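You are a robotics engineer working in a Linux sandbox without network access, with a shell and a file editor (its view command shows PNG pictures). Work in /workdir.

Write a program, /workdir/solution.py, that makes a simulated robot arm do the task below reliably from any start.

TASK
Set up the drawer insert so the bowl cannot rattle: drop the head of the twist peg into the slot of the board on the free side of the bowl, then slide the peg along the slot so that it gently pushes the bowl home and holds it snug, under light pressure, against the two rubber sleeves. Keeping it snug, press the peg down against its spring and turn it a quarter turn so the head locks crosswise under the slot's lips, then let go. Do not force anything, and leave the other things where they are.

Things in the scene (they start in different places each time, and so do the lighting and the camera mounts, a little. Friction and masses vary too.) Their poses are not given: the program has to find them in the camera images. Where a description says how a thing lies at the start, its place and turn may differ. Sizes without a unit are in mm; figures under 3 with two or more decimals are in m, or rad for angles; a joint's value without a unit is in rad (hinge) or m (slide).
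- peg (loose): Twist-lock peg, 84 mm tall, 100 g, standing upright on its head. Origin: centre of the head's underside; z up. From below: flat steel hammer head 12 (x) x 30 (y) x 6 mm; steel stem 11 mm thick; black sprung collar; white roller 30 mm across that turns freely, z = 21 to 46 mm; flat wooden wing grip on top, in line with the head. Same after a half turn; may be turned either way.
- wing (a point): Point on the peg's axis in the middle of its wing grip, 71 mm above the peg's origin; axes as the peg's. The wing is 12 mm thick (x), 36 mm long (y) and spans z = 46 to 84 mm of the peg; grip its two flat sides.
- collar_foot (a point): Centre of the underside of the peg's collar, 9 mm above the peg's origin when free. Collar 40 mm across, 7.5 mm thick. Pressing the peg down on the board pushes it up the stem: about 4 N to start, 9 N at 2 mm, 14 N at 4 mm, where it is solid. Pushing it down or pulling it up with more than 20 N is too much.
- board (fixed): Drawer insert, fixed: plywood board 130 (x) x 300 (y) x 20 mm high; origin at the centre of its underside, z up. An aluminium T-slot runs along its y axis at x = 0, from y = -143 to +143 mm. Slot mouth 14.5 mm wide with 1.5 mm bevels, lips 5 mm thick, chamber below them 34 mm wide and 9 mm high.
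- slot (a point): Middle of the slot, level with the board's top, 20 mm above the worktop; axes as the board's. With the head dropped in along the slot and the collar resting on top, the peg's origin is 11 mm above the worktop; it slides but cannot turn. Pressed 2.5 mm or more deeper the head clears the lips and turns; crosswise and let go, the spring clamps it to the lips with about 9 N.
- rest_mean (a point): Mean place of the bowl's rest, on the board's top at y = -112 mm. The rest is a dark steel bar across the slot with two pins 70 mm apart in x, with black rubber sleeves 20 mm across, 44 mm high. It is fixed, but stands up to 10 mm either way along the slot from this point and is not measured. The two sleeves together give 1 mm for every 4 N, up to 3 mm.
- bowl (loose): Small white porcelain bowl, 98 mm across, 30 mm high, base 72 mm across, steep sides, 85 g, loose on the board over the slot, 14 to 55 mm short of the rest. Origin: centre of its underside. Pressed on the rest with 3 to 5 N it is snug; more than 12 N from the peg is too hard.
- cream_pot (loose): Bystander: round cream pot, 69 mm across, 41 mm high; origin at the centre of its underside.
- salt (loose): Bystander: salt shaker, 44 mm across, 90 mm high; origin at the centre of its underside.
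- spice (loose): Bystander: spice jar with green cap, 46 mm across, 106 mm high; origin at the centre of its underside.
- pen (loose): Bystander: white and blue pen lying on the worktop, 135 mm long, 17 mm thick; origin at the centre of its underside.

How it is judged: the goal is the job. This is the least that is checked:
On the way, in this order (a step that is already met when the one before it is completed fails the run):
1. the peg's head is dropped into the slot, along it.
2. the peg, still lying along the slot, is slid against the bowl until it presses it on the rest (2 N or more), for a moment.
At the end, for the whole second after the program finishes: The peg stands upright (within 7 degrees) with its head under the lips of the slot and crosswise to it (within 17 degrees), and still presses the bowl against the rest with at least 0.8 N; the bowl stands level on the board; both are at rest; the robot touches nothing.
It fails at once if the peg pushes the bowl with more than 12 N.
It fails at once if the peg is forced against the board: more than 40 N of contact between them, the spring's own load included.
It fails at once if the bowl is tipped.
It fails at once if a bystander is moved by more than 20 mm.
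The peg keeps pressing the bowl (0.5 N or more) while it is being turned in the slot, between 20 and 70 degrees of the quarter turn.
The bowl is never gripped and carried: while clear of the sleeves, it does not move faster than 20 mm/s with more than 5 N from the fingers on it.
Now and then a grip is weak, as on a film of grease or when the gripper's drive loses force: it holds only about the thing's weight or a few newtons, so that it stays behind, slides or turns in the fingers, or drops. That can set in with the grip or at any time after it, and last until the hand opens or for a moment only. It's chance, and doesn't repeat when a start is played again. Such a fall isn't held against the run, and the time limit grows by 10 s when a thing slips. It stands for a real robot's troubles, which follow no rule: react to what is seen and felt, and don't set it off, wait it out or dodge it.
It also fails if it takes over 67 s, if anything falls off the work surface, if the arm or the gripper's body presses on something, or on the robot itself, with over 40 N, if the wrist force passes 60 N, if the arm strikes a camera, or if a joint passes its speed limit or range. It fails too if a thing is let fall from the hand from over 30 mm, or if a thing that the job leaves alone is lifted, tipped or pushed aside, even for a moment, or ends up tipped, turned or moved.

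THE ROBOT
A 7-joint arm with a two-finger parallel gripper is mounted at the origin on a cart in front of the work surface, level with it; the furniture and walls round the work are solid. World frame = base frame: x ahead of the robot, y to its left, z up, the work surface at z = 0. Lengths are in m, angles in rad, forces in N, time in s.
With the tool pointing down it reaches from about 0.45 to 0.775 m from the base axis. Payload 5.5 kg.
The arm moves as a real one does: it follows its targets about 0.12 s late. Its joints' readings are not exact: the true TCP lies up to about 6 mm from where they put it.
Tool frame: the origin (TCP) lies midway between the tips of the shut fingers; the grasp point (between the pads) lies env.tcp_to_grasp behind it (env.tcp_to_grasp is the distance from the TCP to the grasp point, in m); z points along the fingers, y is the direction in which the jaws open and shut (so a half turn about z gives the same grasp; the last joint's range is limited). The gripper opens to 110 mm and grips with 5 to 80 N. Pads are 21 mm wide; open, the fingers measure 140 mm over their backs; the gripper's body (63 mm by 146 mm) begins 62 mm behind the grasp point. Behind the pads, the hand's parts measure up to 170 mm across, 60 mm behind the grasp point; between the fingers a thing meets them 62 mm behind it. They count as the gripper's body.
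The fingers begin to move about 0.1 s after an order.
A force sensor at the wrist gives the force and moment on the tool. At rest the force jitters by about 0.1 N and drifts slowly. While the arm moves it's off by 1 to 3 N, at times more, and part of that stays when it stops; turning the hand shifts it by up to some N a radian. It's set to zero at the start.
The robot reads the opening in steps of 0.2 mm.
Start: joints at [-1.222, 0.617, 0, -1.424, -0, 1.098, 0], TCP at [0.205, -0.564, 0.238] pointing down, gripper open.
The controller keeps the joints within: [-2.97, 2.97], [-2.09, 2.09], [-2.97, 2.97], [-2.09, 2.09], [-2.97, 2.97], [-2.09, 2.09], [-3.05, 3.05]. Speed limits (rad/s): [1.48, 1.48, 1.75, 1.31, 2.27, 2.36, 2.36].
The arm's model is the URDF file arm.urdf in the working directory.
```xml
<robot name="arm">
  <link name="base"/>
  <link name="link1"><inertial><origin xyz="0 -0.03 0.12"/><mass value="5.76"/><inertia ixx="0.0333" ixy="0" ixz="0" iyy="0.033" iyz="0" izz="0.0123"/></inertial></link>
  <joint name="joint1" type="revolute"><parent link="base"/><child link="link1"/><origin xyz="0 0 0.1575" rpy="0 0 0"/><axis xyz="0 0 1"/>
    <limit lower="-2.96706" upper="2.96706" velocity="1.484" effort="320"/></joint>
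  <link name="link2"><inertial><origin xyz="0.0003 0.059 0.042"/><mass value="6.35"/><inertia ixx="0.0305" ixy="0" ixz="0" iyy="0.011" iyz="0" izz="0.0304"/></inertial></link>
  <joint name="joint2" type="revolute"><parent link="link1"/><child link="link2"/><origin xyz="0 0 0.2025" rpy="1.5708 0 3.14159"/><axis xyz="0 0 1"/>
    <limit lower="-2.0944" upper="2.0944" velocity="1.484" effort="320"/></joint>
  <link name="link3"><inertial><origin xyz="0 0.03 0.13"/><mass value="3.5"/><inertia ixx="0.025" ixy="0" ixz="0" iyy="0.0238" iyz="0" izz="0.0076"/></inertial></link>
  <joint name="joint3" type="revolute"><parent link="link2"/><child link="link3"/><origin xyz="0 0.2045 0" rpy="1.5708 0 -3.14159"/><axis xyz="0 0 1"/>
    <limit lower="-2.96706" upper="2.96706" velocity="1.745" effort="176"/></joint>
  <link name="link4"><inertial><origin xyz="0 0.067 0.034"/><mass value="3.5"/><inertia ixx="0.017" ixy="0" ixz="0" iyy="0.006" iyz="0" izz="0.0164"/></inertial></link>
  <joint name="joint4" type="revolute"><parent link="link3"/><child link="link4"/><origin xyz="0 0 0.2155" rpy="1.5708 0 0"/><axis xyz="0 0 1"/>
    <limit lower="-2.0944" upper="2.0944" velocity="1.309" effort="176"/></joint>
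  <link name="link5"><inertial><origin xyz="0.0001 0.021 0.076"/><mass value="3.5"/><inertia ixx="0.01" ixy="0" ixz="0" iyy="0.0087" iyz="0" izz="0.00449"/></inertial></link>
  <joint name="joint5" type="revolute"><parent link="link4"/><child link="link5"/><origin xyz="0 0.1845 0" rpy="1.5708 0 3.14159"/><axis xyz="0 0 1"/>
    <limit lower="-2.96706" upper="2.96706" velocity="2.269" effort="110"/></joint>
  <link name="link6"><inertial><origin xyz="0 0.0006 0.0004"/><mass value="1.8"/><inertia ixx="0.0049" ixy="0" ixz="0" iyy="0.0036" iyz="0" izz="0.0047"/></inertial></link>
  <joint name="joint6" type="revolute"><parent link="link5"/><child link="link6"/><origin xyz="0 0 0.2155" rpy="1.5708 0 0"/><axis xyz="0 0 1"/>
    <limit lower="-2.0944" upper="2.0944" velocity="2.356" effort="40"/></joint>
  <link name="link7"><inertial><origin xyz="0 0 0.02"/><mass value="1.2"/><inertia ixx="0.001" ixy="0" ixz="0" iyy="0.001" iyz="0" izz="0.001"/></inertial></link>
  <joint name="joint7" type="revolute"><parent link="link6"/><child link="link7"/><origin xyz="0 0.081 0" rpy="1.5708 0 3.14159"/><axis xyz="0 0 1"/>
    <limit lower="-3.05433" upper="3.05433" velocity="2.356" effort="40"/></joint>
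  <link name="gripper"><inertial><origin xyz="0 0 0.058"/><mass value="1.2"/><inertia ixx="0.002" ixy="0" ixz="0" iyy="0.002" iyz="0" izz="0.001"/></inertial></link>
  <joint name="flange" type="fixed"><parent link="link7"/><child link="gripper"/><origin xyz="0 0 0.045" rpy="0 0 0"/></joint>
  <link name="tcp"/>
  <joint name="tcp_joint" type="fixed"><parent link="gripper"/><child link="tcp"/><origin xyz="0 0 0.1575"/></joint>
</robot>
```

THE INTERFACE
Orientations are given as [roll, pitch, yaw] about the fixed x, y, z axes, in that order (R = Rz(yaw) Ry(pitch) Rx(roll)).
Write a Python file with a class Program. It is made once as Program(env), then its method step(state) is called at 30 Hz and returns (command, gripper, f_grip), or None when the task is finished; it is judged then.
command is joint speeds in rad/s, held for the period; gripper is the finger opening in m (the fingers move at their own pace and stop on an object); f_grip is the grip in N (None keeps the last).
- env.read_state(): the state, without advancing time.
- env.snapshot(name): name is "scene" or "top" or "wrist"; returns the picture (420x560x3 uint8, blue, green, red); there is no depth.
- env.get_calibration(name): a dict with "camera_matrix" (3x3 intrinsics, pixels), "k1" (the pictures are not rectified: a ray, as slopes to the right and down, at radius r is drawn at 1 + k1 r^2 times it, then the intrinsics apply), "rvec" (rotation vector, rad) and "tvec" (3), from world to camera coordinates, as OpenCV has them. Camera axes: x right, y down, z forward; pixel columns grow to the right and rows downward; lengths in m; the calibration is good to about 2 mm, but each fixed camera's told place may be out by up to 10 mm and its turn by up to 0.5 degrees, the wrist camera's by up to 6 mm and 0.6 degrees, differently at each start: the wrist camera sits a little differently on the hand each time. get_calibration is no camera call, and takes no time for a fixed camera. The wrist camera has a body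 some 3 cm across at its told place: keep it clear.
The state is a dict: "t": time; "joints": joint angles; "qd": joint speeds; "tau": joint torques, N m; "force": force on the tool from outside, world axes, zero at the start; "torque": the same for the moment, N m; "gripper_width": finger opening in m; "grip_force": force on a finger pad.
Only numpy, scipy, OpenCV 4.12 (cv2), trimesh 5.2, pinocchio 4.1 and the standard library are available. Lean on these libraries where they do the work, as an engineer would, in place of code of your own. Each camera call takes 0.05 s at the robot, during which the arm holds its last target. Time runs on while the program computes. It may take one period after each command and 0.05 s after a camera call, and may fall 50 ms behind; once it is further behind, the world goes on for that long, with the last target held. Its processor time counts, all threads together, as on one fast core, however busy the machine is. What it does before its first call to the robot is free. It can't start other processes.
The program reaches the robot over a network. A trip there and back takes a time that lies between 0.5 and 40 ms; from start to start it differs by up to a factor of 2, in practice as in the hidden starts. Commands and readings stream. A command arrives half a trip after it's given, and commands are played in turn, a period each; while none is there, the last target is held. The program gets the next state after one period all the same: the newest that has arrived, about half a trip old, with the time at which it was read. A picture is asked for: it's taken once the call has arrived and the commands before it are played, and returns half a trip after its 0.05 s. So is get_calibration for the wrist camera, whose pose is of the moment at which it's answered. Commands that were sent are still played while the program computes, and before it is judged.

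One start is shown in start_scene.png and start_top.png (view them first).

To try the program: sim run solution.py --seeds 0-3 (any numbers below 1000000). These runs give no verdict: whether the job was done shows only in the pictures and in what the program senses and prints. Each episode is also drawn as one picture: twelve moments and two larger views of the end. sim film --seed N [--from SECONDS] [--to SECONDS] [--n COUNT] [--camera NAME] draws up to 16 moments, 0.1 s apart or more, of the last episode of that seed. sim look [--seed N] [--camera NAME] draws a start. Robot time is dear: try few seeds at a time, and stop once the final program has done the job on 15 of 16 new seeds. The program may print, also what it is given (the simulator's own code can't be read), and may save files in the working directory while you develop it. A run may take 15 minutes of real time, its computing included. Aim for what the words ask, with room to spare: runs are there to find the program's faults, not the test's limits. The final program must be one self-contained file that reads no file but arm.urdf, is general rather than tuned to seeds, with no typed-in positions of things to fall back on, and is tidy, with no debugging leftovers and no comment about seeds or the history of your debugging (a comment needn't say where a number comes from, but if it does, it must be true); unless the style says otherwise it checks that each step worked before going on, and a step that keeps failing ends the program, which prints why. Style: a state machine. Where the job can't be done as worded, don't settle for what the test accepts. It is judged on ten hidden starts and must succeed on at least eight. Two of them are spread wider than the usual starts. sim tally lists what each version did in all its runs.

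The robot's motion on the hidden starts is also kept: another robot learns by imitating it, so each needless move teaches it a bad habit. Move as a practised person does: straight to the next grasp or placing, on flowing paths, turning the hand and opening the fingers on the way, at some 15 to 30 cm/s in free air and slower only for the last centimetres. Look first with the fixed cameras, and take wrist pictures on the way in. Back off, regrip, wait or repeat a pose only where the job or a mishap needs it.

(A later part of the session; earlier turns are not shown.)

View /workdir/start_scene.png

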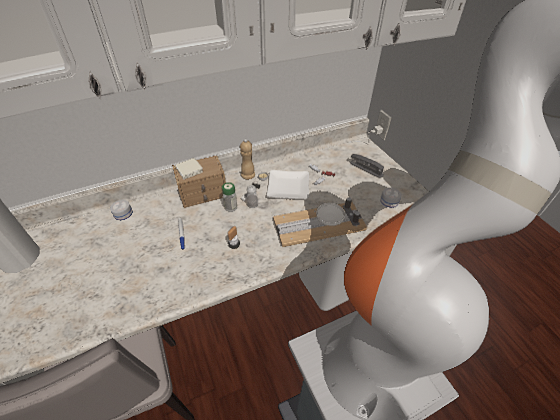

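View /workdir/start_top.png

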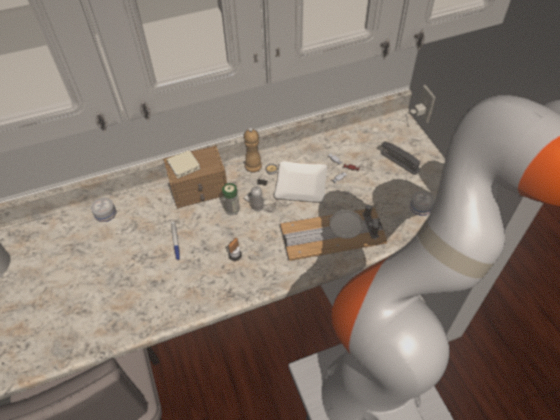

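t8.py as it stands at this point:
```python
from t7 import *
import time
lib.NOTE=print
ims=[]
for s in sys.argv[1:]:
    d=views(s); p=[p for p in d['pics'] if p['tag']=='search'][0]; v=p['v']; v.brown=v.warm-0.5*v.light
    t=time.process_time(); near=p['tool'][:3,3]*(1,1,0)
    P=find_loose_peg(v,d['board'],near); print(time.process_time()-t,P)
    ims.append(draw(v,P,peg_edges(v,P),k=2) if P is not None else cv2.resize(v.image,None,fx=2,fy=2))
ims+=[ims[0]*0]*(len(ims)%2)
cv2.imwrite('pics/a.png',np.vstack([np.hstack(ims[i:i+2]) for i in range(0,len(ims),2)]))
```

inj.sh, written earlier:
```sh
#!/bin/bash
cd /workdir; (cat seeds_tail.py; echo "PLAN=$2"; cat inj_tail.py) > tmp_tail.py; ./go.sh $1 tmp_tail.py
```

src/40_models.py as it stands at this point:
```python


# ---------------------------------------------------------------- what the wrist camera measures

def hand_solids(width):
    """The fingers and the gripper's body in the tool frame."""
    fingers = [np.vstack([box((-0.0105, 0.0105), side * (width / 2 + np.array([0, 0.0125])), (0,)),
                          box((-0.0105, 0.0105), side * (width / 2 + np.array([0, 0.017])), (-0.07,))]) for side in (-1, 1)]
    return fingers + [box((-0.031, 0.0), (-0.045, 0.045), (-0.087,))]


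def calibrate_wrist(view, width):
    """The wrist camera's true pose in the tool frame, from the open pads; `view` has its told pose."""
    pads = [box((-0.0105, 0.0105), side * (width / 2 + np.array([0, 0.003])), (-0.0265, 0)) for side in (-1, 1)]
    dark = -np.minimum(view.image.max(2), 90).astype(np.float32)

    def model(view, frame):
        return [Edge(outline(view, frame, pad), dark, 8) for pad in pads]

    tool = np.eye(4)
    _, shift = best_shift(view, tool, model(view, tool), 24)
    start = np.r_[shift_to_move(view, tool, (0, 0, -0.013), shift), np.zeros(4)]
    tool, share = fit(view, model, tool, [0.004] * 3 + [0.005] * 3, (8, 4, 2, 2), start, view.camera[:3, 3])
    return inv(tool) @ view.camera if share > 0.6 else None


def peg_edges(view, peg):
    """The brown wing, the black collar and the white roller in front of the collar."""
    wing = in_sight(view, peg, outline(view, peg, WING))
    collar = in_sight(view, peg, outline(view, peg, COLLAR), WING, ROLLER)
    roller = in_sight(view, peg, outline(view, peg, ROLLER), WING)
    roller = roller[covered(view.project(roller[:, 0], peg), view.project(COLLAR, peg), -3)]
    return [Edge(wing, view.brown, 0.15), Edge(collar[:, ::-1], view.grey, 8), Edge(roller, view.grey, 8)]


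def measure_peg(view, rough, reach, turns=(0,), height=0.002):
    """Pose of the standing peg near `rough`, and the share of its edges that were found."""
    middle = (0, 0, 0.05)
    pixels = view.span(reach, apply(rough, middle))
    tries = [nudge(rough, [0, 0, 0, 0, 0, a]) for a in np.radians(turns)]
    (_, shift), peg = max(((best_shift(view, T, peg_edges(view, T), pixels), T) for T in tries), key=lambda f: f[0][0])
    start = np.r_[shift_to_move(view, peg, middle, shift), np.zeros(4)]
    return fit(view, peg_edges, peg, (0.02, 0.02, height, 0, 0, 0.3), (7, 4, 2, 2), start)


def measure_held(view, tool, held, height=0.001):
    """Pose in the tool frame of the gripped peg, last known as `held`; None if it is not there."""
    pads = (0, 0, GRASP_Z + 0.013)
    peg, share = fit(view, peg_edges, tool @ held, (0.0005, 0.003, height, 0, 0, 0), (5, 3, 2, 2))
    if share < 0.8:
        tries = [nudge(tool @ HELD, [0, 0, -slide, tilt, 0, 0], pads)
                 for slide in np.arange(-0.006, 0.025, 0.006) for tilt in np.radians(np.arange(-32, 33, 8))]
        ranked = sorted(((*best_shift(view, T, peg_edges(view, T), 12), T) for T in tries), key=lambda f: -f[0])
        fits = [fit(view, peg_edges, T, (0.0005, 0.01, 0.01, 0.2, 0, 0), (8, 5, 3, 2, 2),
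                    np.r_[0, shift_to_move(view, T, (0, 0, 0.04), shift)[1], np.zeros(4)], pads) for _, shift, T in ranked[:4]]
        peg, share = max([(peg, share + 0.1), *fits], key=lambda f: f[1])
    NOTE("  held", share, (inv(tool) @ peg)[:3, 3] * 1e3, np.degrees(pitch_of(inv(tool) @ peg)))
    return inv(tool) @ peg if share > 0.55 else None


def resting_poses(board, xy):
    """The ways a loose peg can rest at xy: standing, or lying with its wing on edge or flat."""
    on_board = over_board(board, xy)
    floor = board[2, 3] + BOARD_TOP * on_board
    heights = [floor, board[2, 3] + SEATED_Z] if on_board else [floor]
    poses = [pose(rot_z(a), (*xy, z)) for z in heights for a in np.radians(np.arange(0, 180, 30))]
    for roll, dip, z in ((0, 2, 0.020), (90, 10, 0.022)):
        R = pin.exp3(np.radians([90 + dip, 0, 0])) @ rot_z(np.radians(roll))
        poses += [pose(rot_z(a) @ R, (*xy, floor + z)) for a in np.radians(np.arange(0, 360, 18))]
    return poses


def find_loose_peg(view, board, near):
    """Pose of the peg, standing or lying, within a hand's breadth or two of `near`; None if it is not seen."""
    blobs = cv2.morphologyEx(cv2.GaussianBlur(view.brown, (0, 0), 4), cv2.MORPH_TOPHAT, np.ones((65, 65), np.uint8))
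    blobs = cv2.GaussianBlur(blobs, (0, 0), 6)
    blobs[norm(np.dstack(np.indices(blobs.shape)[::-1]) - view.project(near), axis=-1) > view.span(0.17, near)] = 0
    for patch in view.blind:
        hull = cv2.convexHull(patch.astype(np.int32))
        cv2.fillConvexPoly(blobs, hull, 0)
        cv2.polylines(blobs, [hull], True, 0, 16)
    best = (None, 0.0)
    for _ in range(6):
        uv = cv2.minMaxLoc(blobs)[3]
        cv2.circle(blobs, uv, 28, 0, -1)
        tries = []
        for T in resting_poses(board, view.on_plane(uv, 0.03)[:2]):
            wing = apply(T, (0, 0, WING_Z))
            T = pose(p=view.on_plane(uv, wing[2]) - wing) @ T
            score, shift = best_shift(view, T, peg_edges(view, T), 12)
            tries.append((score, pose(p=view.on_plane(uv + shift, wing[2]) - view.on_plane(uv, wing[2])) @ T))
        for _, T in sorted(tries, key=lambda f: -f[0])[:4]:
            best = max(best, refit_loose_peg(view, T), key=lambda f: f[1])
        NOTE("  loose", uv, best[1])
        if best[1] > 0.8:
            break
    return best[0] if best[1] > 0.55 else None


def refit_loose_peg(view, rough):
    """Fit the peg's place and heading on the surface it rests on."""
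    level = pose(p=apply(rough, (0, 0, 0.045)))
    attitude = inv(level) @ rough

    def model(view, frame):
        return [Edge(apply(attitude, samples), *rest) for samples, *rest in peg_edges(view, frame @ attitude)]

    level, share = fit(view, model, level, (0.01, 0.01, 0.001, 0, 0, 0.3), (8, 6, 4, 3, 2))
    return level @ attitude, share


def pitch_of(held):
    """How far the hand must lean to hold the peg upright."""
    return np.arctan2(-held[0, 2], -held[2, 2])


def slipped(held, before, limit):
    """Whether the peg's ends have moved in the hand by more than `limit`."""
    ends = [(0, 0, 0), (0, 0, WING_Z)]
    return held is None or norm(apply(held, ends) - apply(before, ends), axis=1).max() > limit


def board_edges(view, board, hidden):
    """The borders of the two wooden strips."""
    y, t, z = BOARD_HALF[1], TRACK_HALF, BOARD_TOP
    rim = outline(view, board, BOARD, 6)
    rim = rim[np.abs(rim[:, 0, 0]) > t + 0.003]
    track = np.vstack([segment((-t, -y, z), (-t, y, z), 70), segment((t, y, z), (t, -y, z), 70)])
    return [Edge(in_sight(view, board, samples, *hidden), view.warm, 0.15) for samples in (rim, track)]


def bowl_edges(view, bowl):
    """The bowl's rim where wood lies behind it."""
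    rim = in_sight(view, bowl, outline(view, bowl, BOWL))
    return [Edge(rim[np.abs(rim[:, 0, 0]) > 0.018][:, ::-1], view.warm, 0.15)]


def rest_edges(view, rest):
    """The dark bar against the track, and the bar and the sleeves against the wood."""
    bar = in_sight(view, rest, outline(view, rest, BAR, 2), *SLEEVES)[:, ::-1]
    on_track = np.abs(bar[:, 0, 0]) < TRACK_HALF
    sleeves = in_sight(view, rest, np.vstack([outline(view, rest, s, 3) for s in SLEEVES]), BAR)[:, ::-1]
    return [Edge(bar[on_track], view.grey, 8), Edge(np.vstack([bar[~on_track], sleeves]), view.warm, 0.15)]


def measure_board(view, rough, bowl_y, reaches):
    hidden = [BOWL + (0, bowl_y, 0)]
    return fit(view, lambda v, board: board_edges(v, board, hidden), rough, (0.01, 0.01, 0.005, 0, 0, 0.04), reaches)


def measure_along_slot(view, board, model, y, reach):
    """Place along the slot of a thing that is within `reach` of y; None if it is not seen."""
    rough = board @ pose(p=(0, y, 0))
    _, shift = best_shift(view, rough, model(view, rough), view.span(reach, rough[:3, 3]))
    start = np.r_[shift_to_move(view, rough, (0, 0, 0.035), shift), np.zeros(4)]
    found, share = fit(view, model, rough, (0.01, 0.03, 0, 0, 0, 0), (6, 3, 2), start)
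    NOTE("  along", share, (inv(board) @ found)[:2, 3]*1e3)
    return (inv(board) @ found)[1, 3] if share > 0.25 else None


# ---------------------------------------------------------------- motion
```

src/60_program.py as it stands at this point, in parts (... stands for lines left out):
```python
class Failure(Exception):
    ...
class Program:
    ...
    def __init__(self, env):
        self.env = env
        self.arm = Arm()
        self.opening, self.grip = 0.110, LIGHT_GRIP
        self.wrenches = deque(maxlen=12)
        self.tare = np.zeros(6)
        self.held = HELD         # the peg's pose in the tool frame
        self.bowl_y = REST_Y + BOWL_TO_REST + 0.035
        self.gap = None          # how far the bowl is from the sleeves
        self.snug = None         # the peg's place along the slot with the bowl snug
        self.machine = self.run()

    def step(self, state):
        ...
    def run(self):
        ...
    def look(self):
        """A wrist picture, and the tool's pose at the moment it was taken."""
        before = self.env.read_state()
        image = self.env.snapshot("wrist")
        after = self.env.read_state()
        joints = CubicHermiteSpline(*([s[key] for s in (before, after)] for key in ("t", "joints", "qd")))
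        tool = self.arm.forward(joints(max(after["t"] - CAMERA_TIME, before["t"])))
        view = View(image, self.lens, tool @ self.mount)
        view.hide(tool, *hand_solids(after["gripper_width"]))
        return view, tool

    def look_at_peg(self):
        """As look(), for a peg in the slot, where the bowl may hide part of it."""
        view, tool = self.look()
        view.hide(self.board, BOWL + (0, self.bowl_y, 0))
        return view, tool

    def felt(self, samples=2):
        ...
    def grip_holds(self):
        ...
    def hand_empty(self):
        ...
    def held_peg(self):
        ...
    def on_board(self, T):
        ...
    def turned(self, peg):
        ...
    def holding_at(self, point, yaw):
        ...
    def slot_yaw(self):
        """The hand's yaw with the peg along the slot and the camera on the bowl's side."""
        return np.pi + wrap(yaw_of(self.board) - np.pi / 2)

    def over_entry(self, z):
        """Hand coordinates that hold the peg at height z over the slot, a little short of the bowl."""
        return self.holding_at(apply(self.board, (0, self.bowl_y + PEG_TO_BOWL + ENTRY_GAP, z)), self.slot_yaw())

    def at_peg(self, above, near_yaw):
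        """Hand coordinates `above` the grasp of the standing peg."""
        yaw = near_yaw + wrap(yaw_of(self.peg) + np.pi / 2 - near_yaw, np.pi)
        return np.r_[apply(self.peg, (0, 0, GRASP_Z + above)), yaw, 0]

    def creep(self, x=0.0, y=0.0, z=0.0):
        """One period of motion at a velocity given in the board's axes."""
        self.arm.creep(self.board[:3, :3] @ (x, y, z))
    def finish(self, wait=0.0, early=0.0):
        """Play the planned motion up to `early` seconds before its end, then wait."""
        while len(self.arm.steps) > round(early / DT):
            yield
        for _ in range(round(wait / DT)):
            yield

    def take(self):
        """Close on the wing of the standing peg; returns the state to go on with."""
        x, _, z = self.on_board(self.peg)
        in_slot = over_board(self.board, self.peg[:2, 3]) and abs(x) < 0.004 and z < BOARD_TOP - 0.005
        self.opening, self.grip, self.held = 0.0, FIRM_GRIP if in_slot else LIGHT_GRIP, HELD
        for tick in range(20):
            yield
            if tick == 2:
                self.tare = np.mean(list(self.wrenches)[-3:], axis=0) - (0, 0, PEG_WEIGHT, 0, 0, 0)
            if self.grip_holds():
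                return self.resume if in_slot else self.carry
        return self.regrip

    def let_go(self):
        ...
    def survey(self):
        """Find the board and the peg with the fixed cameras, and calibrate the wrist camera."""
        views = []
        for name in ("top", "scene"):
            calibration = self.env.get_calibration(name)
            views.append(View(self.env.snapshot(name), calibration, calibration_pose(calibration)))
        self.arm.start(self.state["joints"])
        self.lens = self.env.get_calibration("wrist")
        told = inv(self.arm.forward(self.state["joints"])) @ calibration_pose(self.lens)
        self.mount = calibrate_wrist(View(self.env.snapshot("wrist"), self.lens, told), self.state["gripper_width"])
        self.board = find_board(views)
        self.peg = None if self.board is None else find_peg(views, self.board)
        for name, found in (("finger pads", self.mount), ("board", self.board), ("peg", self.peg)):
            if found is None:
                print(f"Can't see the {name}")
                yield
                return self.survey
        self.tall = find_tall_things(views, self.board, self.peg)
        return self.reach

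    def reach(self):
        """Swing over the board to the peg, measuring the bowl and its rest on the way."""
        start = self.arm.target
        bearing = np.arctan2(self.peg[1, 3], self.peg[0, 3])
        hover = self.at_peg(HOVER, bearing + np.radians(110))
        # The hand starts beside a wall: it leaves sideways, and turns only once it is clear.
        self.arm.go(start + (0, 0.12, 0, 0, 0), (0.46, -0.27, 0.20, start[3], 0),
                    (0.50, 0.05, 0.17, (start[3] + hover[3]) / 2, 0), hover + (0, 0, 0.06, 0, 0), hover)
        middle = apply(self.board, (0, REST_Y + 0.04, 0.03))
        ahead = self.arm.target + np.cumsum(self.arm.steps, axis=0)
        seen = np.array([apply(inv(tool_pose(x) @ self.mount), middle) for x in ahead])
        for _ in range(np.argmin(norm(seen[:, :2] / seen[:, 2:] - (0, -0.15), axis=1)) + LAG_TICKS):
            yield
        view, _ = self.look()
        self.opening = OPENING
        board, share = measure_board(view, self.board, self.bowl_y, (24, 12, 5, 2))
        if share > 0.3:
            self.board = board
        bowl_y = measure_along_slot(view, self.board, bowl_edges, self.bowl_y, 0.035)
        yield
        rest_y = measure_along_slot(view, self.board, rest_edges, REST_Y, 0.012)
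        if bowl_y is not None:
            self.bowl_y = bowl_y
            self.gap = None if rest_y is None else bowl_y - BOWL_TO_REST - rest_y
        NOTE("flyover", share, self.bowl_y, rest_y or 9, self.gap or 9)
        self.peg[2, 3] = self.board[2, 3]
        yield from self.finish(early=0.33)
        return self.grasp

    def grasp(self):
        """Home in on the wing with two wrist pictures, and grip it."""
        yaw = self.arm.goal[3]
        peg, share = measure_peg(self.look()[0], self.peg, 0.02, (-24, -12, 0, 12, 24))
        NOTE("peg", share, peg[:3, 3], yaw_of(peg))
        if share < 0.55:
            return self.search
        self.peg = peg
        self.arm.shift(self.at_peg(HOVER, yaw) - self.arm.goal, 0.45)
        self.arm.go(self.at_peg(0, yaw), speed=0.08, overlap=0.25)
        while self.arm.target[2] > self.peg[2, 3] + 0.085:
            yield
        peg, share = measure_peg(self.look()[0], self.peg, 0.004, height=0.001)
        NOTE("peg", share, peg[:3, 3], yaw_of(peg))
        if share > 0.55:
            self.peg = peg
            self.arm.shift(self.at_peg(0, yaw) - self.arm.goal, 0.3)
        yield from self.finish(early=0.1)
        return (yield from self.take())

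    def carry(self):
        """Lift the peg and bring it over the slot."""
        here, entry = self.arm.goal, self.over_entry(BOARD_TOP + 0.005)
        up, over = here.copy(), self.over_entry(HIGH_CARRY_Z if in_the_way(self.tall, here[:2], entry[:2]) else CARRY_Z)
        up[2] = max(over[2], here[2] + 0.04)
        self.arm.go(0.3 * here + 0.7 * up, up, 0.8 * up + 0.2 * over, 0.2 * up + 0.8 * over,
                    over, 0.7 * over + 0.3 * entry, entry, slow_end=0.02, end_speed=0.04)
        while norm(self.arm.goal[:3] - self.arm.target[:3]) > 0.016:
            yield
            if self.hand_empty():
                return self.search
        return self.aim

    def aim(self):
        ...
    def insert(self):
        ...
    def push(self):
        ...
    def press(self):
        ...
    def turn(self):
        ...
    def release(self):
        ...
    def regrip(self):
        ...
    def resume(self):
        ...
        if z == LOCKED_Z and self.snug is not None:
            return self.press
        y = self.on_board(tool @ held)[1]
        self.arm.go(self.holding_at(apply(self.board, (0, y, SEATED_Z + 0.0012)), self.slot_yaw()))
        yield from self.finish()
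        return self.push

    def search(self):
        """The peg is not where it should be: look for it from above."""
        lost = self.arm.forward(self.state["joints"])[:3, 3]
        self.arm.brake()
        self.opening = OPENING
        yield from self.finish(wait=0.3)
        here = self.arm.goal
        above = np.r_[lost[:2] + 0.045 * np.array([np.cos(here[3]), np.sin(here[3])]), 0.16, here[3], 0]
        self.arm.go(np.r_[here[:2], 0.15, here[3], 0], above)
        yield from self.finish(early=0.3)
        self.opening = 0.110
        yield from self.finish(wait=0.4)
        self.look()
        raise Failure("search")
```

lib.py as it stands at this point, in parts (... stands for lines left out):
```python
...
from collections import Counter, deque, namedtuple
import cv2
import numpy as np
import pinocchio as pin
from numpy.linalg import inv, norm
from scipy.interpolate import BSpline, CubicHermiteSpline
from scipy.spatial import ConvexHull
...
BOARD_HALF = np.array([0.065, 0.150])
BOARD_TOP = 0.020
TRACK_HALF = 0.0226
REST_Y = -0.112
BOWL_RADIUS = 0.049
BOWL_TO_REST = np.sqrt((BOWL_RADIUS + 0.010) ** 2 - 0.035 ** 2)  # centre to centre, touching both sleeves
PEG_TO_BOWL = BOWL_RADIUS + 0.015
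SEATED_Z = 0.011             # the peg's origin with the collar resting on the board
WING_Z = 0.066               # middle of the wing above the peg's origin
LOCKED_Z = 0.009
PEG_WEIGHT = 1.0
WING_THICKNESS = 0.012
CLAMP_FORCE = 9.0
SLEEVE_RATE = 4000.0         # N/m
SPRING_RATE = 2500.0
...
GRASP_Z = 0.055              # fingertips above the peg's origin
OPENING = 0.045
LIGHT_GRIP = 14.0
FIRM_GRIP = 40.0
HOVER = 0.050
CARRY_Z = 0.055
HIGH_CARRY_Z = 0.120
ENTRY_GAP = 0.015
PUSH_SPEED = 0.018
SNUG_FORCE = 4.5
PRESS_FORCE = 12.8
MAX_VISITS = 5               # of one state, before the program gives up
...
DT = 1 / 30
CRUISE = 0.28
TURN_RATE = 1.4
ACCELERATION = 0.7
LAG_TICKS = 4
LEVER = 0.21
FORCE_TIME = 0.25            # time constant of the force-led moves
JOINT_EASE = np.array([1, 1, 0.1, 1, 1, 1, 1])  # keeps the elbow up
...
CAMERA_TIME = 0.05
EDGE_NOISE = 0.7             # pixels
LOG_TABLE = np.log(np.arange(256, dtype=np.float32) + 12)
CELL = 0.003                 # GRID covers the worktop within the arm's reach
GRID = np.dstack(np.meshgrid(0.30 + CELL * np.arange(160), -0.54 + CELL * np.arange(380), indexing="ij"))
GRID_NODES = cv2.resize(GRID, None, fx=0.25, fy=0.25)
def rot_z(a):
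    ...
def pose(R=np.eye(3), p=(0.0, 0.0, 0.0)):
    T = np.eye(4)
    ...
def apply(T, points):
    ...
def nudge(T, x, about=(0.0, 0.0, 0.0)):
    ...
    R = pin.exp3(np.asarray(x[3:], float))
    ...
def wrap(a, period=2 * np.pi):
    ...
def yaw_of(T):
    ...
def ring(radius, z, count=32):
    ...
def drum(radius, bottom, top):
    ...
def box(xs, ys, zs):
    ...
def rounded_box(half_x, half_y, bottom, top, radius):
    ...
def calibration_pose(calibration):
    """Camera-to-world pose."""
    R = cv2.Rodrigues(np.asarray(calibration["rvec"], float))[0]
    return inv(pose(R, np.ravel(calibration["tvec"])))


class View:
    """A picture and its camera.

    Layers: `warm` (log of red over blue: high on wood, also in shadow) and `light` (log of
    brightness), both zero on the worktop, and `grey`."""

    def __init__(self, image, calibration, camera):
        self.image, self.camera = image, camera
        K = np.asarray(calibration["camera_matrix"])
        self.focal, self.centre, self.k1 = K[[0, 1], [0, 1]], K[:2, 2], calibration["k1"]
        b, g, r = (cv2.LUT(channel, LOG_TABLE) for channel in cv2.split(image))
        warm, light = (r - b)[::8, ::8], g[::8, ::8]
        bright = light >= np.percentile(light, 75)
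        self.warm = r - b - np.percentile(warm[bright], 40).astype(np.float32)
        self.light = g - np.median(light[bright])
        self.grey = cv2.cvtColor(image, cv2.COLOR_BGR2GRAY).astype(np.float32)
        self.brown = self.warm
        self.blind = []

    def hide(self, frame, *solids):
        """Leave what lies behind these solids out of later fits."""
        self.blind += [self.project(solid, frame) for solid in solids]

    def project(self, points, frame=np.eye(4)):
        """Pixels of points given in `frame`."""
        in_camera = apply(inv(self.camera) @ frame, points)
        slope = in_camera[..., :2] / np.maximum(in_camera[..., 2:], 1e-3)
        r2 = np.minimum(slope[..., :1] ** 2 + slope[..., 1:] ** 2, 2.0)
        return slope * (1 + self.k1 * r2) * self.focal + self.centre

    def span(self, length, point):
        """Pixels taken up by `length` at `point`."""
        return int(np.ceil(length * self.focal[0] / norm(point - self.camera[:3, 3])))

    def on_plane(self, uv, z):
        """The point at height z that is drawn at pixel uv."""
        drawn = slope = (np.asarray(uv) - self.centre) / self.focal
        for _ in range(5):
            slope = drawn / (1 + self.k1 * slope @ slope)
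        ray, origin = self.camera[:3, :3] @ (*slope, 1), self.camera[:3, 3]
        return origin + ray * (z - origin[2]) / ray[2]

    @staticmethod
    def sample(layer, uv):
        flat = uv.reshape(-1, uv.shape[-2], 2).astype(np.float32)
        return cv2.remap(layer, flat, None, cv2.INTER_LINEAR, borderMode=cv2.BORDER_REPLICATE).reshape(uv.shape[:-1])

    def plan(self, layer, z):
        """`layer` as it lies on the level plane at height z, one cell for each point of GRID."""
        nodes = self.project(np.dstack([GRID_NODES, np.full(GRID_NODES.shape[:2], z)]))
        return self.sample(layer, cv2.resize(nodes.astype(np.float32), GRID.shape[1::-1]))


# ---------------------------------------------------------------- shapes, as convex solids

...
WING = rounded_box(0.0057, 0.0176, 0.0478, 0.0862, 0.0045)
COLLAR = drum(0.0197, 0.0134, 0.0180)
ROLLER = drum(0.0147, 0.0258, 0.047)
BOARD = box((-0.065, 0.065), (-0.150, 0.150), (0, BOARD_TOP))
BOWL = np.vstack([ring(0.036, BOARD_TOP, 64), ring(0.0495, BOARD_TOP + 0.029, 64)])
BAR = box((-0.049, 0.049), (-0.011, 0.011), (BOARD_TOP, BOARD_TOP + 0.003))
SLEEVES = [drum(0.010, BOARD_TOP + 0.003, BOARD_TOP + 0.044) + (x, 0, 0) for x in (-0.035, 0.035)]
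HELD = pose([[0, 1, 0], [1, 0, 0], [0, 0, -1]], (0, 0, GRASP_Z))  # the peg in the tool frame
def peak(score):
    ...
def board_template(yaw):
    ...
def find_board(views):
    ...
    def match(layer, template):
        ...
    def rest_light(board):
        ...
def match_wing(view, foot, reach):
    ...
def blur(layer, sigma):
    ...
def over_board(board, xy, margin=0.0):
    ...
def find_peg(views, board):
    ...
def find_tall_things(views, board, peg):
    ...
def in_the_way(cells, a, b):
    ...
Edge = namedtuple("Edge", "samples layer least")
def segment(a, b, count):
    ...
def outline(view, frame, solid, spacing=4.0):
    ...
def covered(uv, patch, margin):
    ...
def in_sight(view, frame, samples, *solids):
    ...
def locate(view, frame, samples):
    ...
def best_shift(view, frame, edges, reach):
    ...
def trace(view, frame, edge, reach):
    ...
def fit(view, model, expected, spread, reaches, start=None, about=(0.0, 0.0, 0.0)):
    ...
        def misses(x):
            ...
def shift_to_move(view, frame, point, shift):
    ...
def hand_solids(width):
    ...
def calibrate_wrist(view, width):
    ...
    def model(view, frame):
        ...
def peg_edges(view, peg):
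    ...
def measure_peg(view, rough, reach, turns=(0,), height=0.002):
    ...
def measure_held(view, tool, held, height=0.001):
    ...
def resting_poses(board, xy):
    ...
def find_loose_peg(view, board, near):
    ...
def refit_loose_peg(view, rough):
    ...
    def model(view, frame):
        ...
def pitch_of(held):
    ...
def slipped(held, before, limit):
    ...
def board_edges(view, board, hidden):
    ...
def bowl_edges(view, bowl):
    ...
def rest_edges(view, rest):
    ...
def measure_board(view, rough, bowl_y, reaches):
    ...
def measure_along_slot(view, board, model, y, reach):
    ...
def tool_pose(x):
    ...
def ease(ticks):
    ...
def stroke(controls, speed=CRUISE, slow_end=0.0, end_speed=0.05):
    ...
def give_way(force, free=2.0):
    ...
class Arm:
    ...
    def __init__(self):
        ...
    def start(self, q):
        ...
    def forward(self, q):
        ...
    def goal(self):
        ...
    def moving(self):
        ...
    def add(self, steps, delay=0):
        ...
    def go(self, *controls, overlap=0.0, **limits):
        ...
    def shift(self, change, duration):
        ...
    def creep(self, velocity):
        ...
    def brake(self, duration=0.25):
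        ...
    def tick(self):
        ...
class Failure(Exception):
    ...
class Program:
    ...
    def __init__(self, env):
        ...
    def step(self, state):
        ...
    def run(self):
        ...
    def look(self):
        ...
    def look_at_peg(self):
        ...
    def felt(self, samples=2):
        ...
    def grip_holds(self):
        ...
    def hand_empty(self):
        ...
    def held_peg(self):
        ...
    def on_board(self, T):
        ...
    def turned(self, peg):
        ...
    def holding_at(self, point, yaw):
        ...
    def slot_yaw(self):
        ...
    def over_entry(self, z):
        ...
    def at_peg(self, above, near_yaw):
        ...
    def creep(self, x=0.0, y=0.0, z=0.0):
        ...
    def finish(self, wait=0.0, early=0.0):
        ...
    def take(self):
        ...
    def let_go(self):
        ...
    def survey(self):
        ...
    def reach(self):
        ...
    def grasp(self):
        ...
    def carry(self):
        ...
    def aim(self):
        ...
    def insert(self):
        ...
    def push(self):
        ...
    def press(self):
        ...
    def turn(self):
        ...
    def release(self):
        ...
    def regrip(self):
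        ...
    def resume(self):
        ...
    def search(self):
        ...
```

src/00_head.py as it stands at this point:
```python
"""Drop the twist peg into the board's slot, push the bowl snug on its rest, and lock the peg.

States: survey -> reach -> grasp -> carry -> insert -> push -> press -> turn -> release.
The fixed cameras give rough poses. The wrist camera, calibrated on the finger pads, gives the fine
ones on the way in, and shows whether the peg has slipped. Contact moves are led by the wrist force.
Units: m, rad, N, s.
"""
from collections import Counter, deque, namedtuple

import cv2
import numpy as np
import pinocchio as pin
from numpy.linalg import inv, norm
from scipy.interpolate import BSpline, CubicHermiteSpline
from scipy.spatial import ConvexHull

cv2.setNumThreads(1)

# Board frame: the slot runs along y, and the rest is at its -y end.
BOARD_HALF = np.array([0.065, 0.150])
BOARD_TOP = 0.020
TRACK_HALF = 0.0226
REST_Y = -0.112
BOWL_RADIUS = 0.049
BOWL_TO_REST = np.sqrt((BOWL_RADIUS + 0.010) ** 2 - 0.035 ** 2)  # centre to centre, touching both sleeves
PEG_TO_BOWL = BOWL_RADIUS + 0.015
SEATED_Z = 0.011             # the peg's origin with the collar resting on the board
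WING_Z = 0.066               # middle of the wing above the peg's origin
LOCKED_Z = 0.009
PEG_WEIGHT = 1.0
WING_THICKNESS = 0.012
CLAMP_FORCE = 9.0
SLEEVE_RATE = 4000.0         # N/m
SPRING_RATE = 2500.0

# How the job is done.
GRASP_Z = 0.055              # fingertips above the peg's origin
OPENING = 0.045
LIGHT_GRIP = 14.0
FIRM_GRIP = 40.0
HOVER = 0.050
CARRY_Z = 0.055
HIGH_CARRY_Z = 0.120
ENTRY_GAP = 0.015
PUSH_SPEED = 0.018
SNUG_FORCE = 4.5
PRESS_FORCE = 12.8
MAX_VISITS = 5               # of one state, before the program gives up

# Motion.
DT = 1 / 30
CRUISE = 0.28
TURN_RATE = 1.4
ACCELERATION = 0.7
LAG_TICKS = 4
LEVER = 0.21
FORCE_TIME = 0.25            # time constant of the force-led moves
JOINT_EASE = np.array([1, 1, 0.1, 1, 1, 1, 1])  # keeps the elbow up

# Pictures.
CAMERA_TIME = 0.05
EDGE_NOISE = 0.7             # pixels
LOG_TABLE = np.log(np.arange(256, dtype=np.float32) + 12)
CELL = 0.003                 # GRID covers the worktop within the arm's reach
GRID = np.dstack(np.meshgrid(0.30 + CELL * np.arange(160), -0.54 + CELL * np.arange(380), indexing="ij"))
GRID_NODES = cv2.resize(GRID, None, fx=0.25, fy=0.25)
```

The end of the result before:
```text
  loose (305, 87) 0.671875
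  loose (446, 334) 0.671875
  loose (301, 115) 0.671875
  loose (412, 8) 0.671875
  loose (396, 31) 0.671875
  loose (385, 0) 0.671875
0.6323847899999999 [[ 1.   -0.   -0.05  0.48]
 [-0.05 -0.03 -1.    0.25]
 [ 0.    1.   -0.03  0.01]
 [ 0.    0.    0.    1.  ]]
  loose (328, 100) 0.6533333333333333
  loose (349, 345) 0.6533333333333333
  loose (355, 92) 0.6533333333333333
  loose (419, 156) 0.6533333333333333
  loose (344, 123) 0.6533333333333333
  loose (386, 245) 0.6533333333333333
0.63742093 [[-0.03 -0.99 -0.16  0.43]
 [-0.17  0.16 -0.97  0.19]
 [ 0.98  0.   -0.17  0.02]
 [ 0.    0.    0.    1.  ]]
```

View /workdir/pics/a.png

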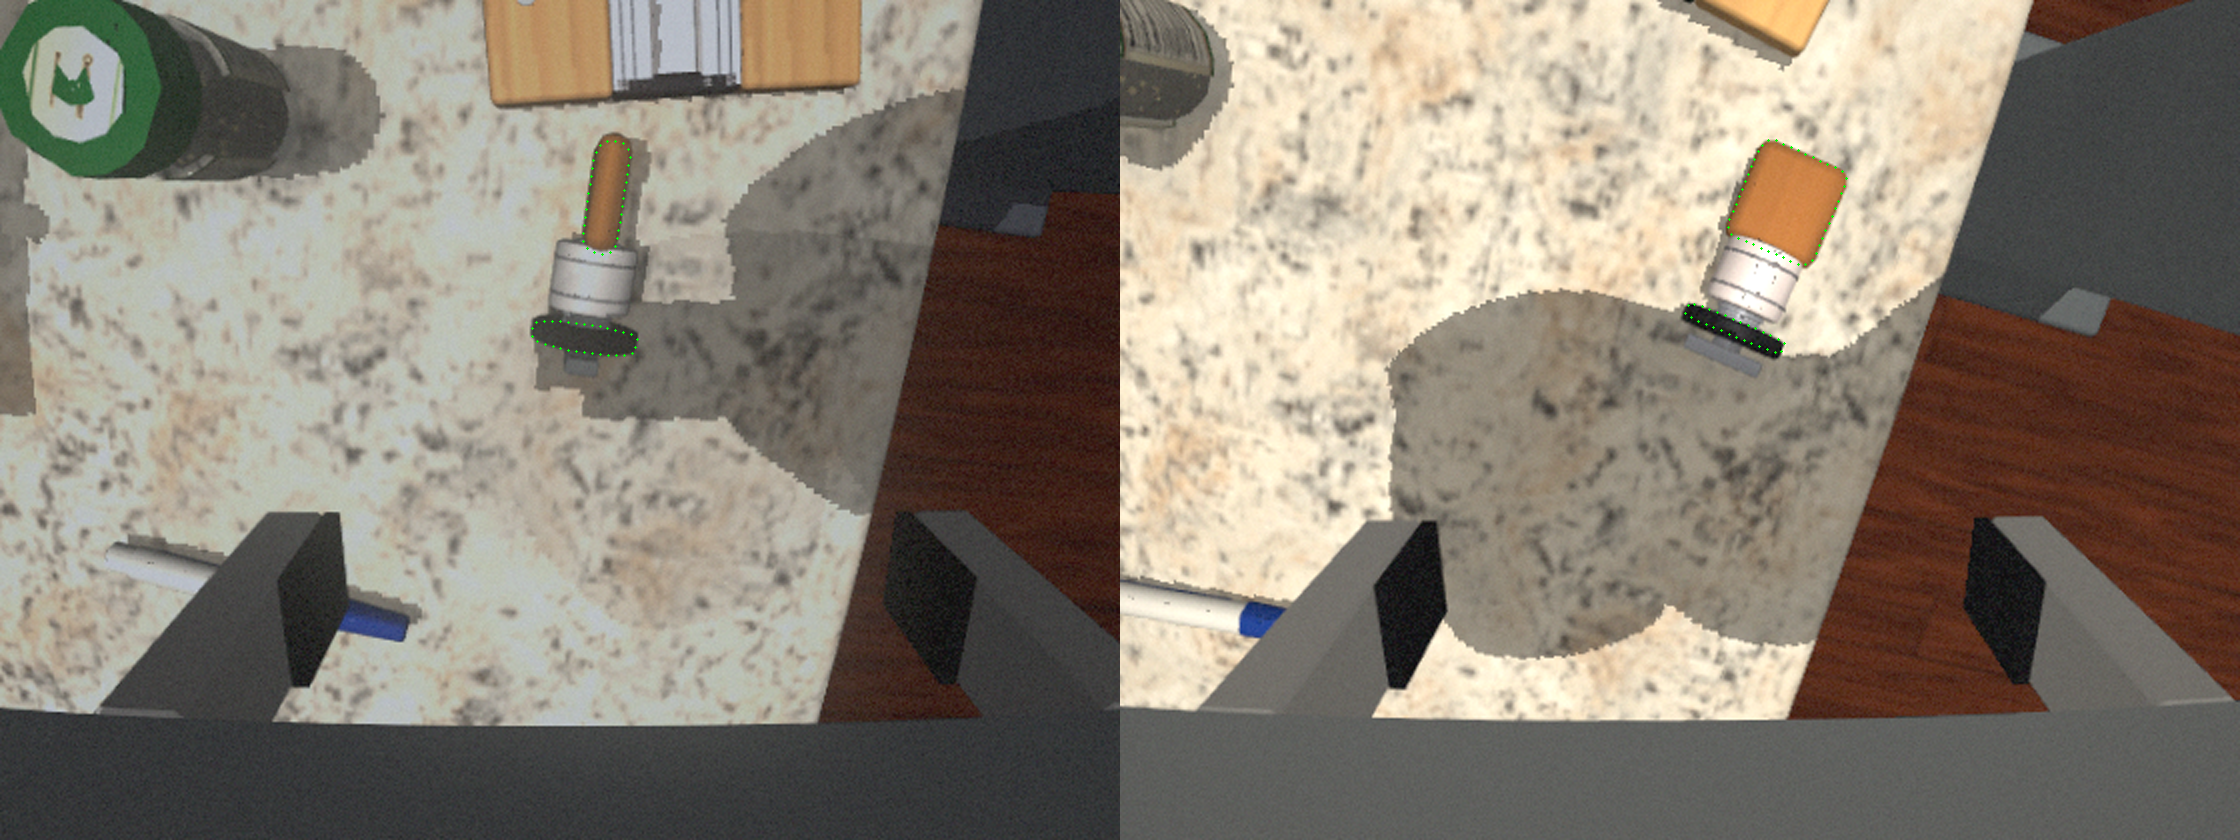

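```bash
cd /workdir; python - <<'E'
s=open('src/15_shapes.py').read()
s=s.replace("ROLLER =","COLLAR_FROM_SIDE = drum(0.0197, 0.0105, 0.0175)\nROLLER =")
open('src/15_shapes.py','w').write(s)
s=open('src/40_models.py').read()
s=s.replace("    collar = in_sight(view, peg, outline(view, peg, COLLAR), WING, ROLLER)\n","    collar = in_sight(view, peg, outline(view, peg, COLLAR_FROM_SIDE if is_lying(peg) else COLLAR), WING, ROLLER)\n")
s=s.replace('''def peg_edges(''','''def is_lying(peg):
    return peg[2, 2] < 0.5


def peg_edges(''').replace("best[1] > 0.8:","best[1] > 0.75:")
open('src/40_models.py','w').write(s)
s=open('src/60_program.py').read()
a=s.index("    def search(self)")
s=s[:a]+'''    def search(self):
        """The peg is not where it should be: look for it from above."""
        lost = self.arm.forward(self.state["joints"])[:2, 3]
        self.arm.brake()
        self.opening, self.dropped = OPENING, True
        yield from self.finish(wait=0.2)
        for place in (lost, self.home):
            here = self.arm.goal
            self.arm.go((*here[:2], 0.16, here[3], 0), (*place, 0.16, here[3], 0))
            yield from self.finish(early=0.2)
            self.opening = FULL_OPENING
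            yield from self.finish(wait=0.3)
            peg = find_loose_peg(self.look()[0], self.board, np.r_[place, 0])
            if peg is None:
                continue
            self.peg, self.snug = peg, self.snug if over_board(self.board, peg[:2, 3]) else None
            if is_lying(peg):
                return self.pick_up
            self.opening = OPENING
            yield from self.approach()
            return self.grasp
        raise Failure("the peg is lost from sight")

    def pick_up(self):
        """Grip the lying peg by its wing, with the hand leaning over the wing's end."""
        wing = apply(self.peg, (0, 0, 0.062))
        floor = self.board[2, 3] + BOARD_TOP * over_board(self.board, wing[:2])
        opposite = np.arctan2(wing[1], wing[0]) + np.pi
        yaw = opposite + wrap(np.arctan2(-self.peg[1, 2], -self.peg[0, 2]) - opposite)
        grips = [np.r_[wing[:2], max(wing[2] - 0.003, floor + 0.011), yaw, -lean] for lean in np.radians([38, 30, 22])]
        grip = next(filter(self.arm.reaches, grips), None)
        if grip is None:
            raise Failure("the peg has fallen over and lies where the hand can't stand it up")
        self.opening = 0.060
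        self.arm.go(grip + (0, 0, 0.12, 0, 0), grip + (0, 0, 0.06, 0, 0), grip, slow_end=0.03)
        yield from self.finish(wait=0.1)
        self.opening, self.grip = 0.0, FIRM_GRIP
        yield from self.finish(wait=0.5)
        if self.hand_empty():
            return self.search
        self.held = inv(self.arm.forward(self.state["joints"])) @ self.peg
        self.held[1, 3] = 0
        return self.stand_up

    def stand_up(self):
        """Swing the peg upright and set it down where it first stood."""
        here = self.arm.goal
        bearing = np.arctan2(self.home[1], self.home[0])
        down = self.holding_at(np.r_[self.home, self.board[2, 3] + 0.008], bearing + np.pi / 2)
        high = (here + down) / 2 + (0, 0, 0.10, 0, 0)
        self.arm.go(here + (0, 0, 0.08, 0, 0), high, down + (0, 0, 0.06, 0, 0), down, slow_end=0.02)
        yield from self.finish(wait=0.15)
        if self.hand_empty():
            return self.search
        self.tare, self.grip = self.wrenches[-1], LIGHT_GRIP
        while self.felt()[2] < 2.0 and self.arm.target[2] > down[2] - 0.014:
            self.creep(z=-0.005)
            yield
        self.opening = 0.065
        yield from self.finish(wait=0.35)
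        self.peg = pose(rot_z(yaw_of(self.held_peg())), np.r_[self.home, self.board[2, 3]])
        self.arm.go(self.arm.goal + (0, 0, 0.07, 0, 0))
        self.arm.go((*self.home, 0.15, down[3], 0), overlap=0.2)
        yield from self.finish(early=0.2)
        self.opening = OPENING
        yield from self.approach()
        return self.grasp
'''
s=s.replace("self.opening, self.grip = 0.110, LIGHT_GRIP","self.opening, self.grip = FULL_OPENING, LIGHT_GRIP")
s=s.replace("        self.machine = self.run()","        self.dropped = False\n        self.machine = self.run()")
s=s.replace('''        return view, tool

    def look_at_peg''','''        if self.dropped:  # the wing may now be seen against the board, where only its darkness sets it off
            view.brown = view.warm - 0.5 * view.light
        return view, tool

    def look_at_peg''')
s=s.replace("        self.tall =","        self.home = self.peg[:2, 3].copy()\n        self.tall =")
s=s.replace('''        bearing = np.arctan2(self.peg[1, 3], self.peg[0, 3])
        hover = self.at_peg(HOVER, bearing + np.radians(110))
''','''        hover = self.at_peg(HOVER)
''')
s=s.replace('''    def at_peg(self, above, near_yaw):
        """Hand coordinates `above` the grasp of the standing peg."""
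''','''    def at_peg(self, above, near_yaw=None):
        """Hand coordinates `above` the grasp of the standing peg; of its two yaws, the one closer to `near_yaw`."""
        if near_yaw is None:
            near_yaw = np.arctan2(self.peg[1, 3], self.peg[0, 3]) + np.radians(120)
''')
s=s.replace('''    def take(self):''','''    def approach(self):
        """Come down from above to hover over the standing peg."""
        self.arm.go(self.at_peg(HOVER + 0.04), self.at_peg(HOVER), overlap=0.2)
        yield from self.finish(early=0.2)

    def take(self):''')
a=s.index("    def grasp(self)"); b=s.index("    def carry(self)")
s=s[:a]+'''    def grasp(self):
        """Home in on the wing with two wrist pictures, and grip it."""
        yaw, floor = self.arm.goal[3], self.peg[2, 3]
        for _ in range(2):
            peg, share = measure_peg(self.look()[0], self.peg, 0.022, (-24, -12, 0, 12, 24), height=0.001)
            NOTE("peg", share, peg[:3, 3], yaw_of(peg))
            if share > 0.55:
                break
            yield from self.finish(wait=0.15)
        else:
            return self.search
        self.peg = pose(peg[:3, :3], (*peg[:2, 3], floor))
        self.arm.shift(self.at_peg(HOVER, yaw) - self.arm.goal, 0.45)
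        self.arm.go(self.at_peg(0, yaw), speed=0.08, overlap=0.25)
        while self.arm.target[2] > floor + 0.085:
            yield
        peg, share = measure_peg(self.look()[0], self.peg, 0.005, height=0.001)
        NOTE("peg", share, peg[:3, 3], yaw_of(peg))
        if share > 0.55:
            self.peg = peg
            self.arm.shift(self.at_peg(0, yaw) - self.arm.goal, 0.3)
        yield from self.finish(early=0.1)
        return (yield from self.take())

'''+s[b:]
open('src/60_program.py','w').write(s)
s=open('src/50_arm.py').read()
s=s.replace('''    @property
    def goal''','''    @staticmethod
    def reaches(x):
        """Whether the elbow and the last joint have the range for hand coordinates x."""
        span = norm(apply(tool_pose(x), (0, 0, -0.2835)) - (0, 0, 0.36))  # wrist to shoulder
        return 0.42 < span < 0.80 and abs(x[3] - np.arctan2(x[1], x[0]) - np.pi) < 2.7

    @property
    def goal''')
open('src/50_arm.py','w').write(s)
s=open('src/00_head.py').read()
s=s.replace("OPENING = 0.045","OPENING = 0.045\nFULL_OPENING = 0.110")
open('src/00_head.py','w').write(s)
E
cat src/* > lib.py; python t8.py 9 10 | grep loose; ./inj.sh 9-10 "{9:('carry',0.7,0.25,0.0135),10:('carry',1.0,0.25,0.0135)}" | grep -v "along"
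```

```text
  loose (305, 87) 0.828125
  loose (328, 100) 0.8552631578947368
seed 9: ran (32.29 s, 0.39 s of it while the program computed)
  peaks : {'wrist_N': 12.93, 'joint_speed': 0.85}
    0.00 -> reach
    2.97 flyover 0.5816 -0.0307 -0.1045 0.0263
    4.37 peg 0.8953 [ 0.4872  0.3702 -0.0063] -0.0721
    4.37 -> grasp
    5.02 peg 0.8938 [ 0.4871  0.3692 -0.0052] -0.0743
    5.70 -> carry
    6.83 -> search
    8.50   loose [447 333] 0.5789
    8.50   loose [298 151] 0.8727
    8.50 -> pick_up
    11.12 -> stand_up
    17.52 peg 0.9588 [ 0.4883  0.3775 -0.0062] 0.6465
    17.52 -> grasp
    18.18 peg 0.9558 [ 0.4881  0.3776 -0.0053] 0.6446
    18.86 -> carry
    20.76   held 1.0 [ 0.1015  0.0314 54.5025] -0.0
    20.76 slot 0.8222 [ 0.4833 -0.0074 -0.0055] -0.031
    20.76 -> aim
    21.18 -> insert
    22.38 seated [-0.0529 47.9057 12.4415]
    22.41   held 0.9867 [ 0.5565 -0.1002 55.8866] -0.0
    22.41 -> push
    26.36 snug [-0.2629  5.3166 12.1178] -1.2692 [0.3222 4.3424 0.0751 0.0043]
    26.36   held 1.0 [ 0.6524 -0.0186 55.8571] -0.0
    26.36 -> press
    27.34 pressed [-0.108   5.2904  7.9758] [-2.2937  4.7292 12.8786  0.0045]
    27.34 -> turn
    29.31 turned [0.0617 5.701  7.9182] [-0.752   4.8874 12.4481 -0.0295]
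    29.31 -> release
    30.94 final 0.7843 [-0.0539  6.7345  9.2693] 89.5121 1.4179
    name 285303
seed 10: stopped at 14.67 s: the arm or the gripper's body pressed on something with over 40 N (arm wrist2 on chair_c0) (14.67 s, 0.31 s of it while the program computed)
  peaks : {'wrist_N': 4.13, 'joint_speed': 0.85}
    0.00 -> reach
    2.59 flyover 0.5663 -0.02 -0.1187 0.0512
    4.49 peg 1.0 [ 0.4084  0.4036 -0.0059] 1.4972
    4.49 -> grasp
    5.14 peg 0.9083 [ 0.4087  0.4033 -0.0052] 1.5032
    5.83 -> carry
    7.26 -> search
    8.93   loose [330 160] 0.8767
    8.93 -> pick_up
    11.47 -> stand_up
2 run
film_44_9.png film_44_10.png
```

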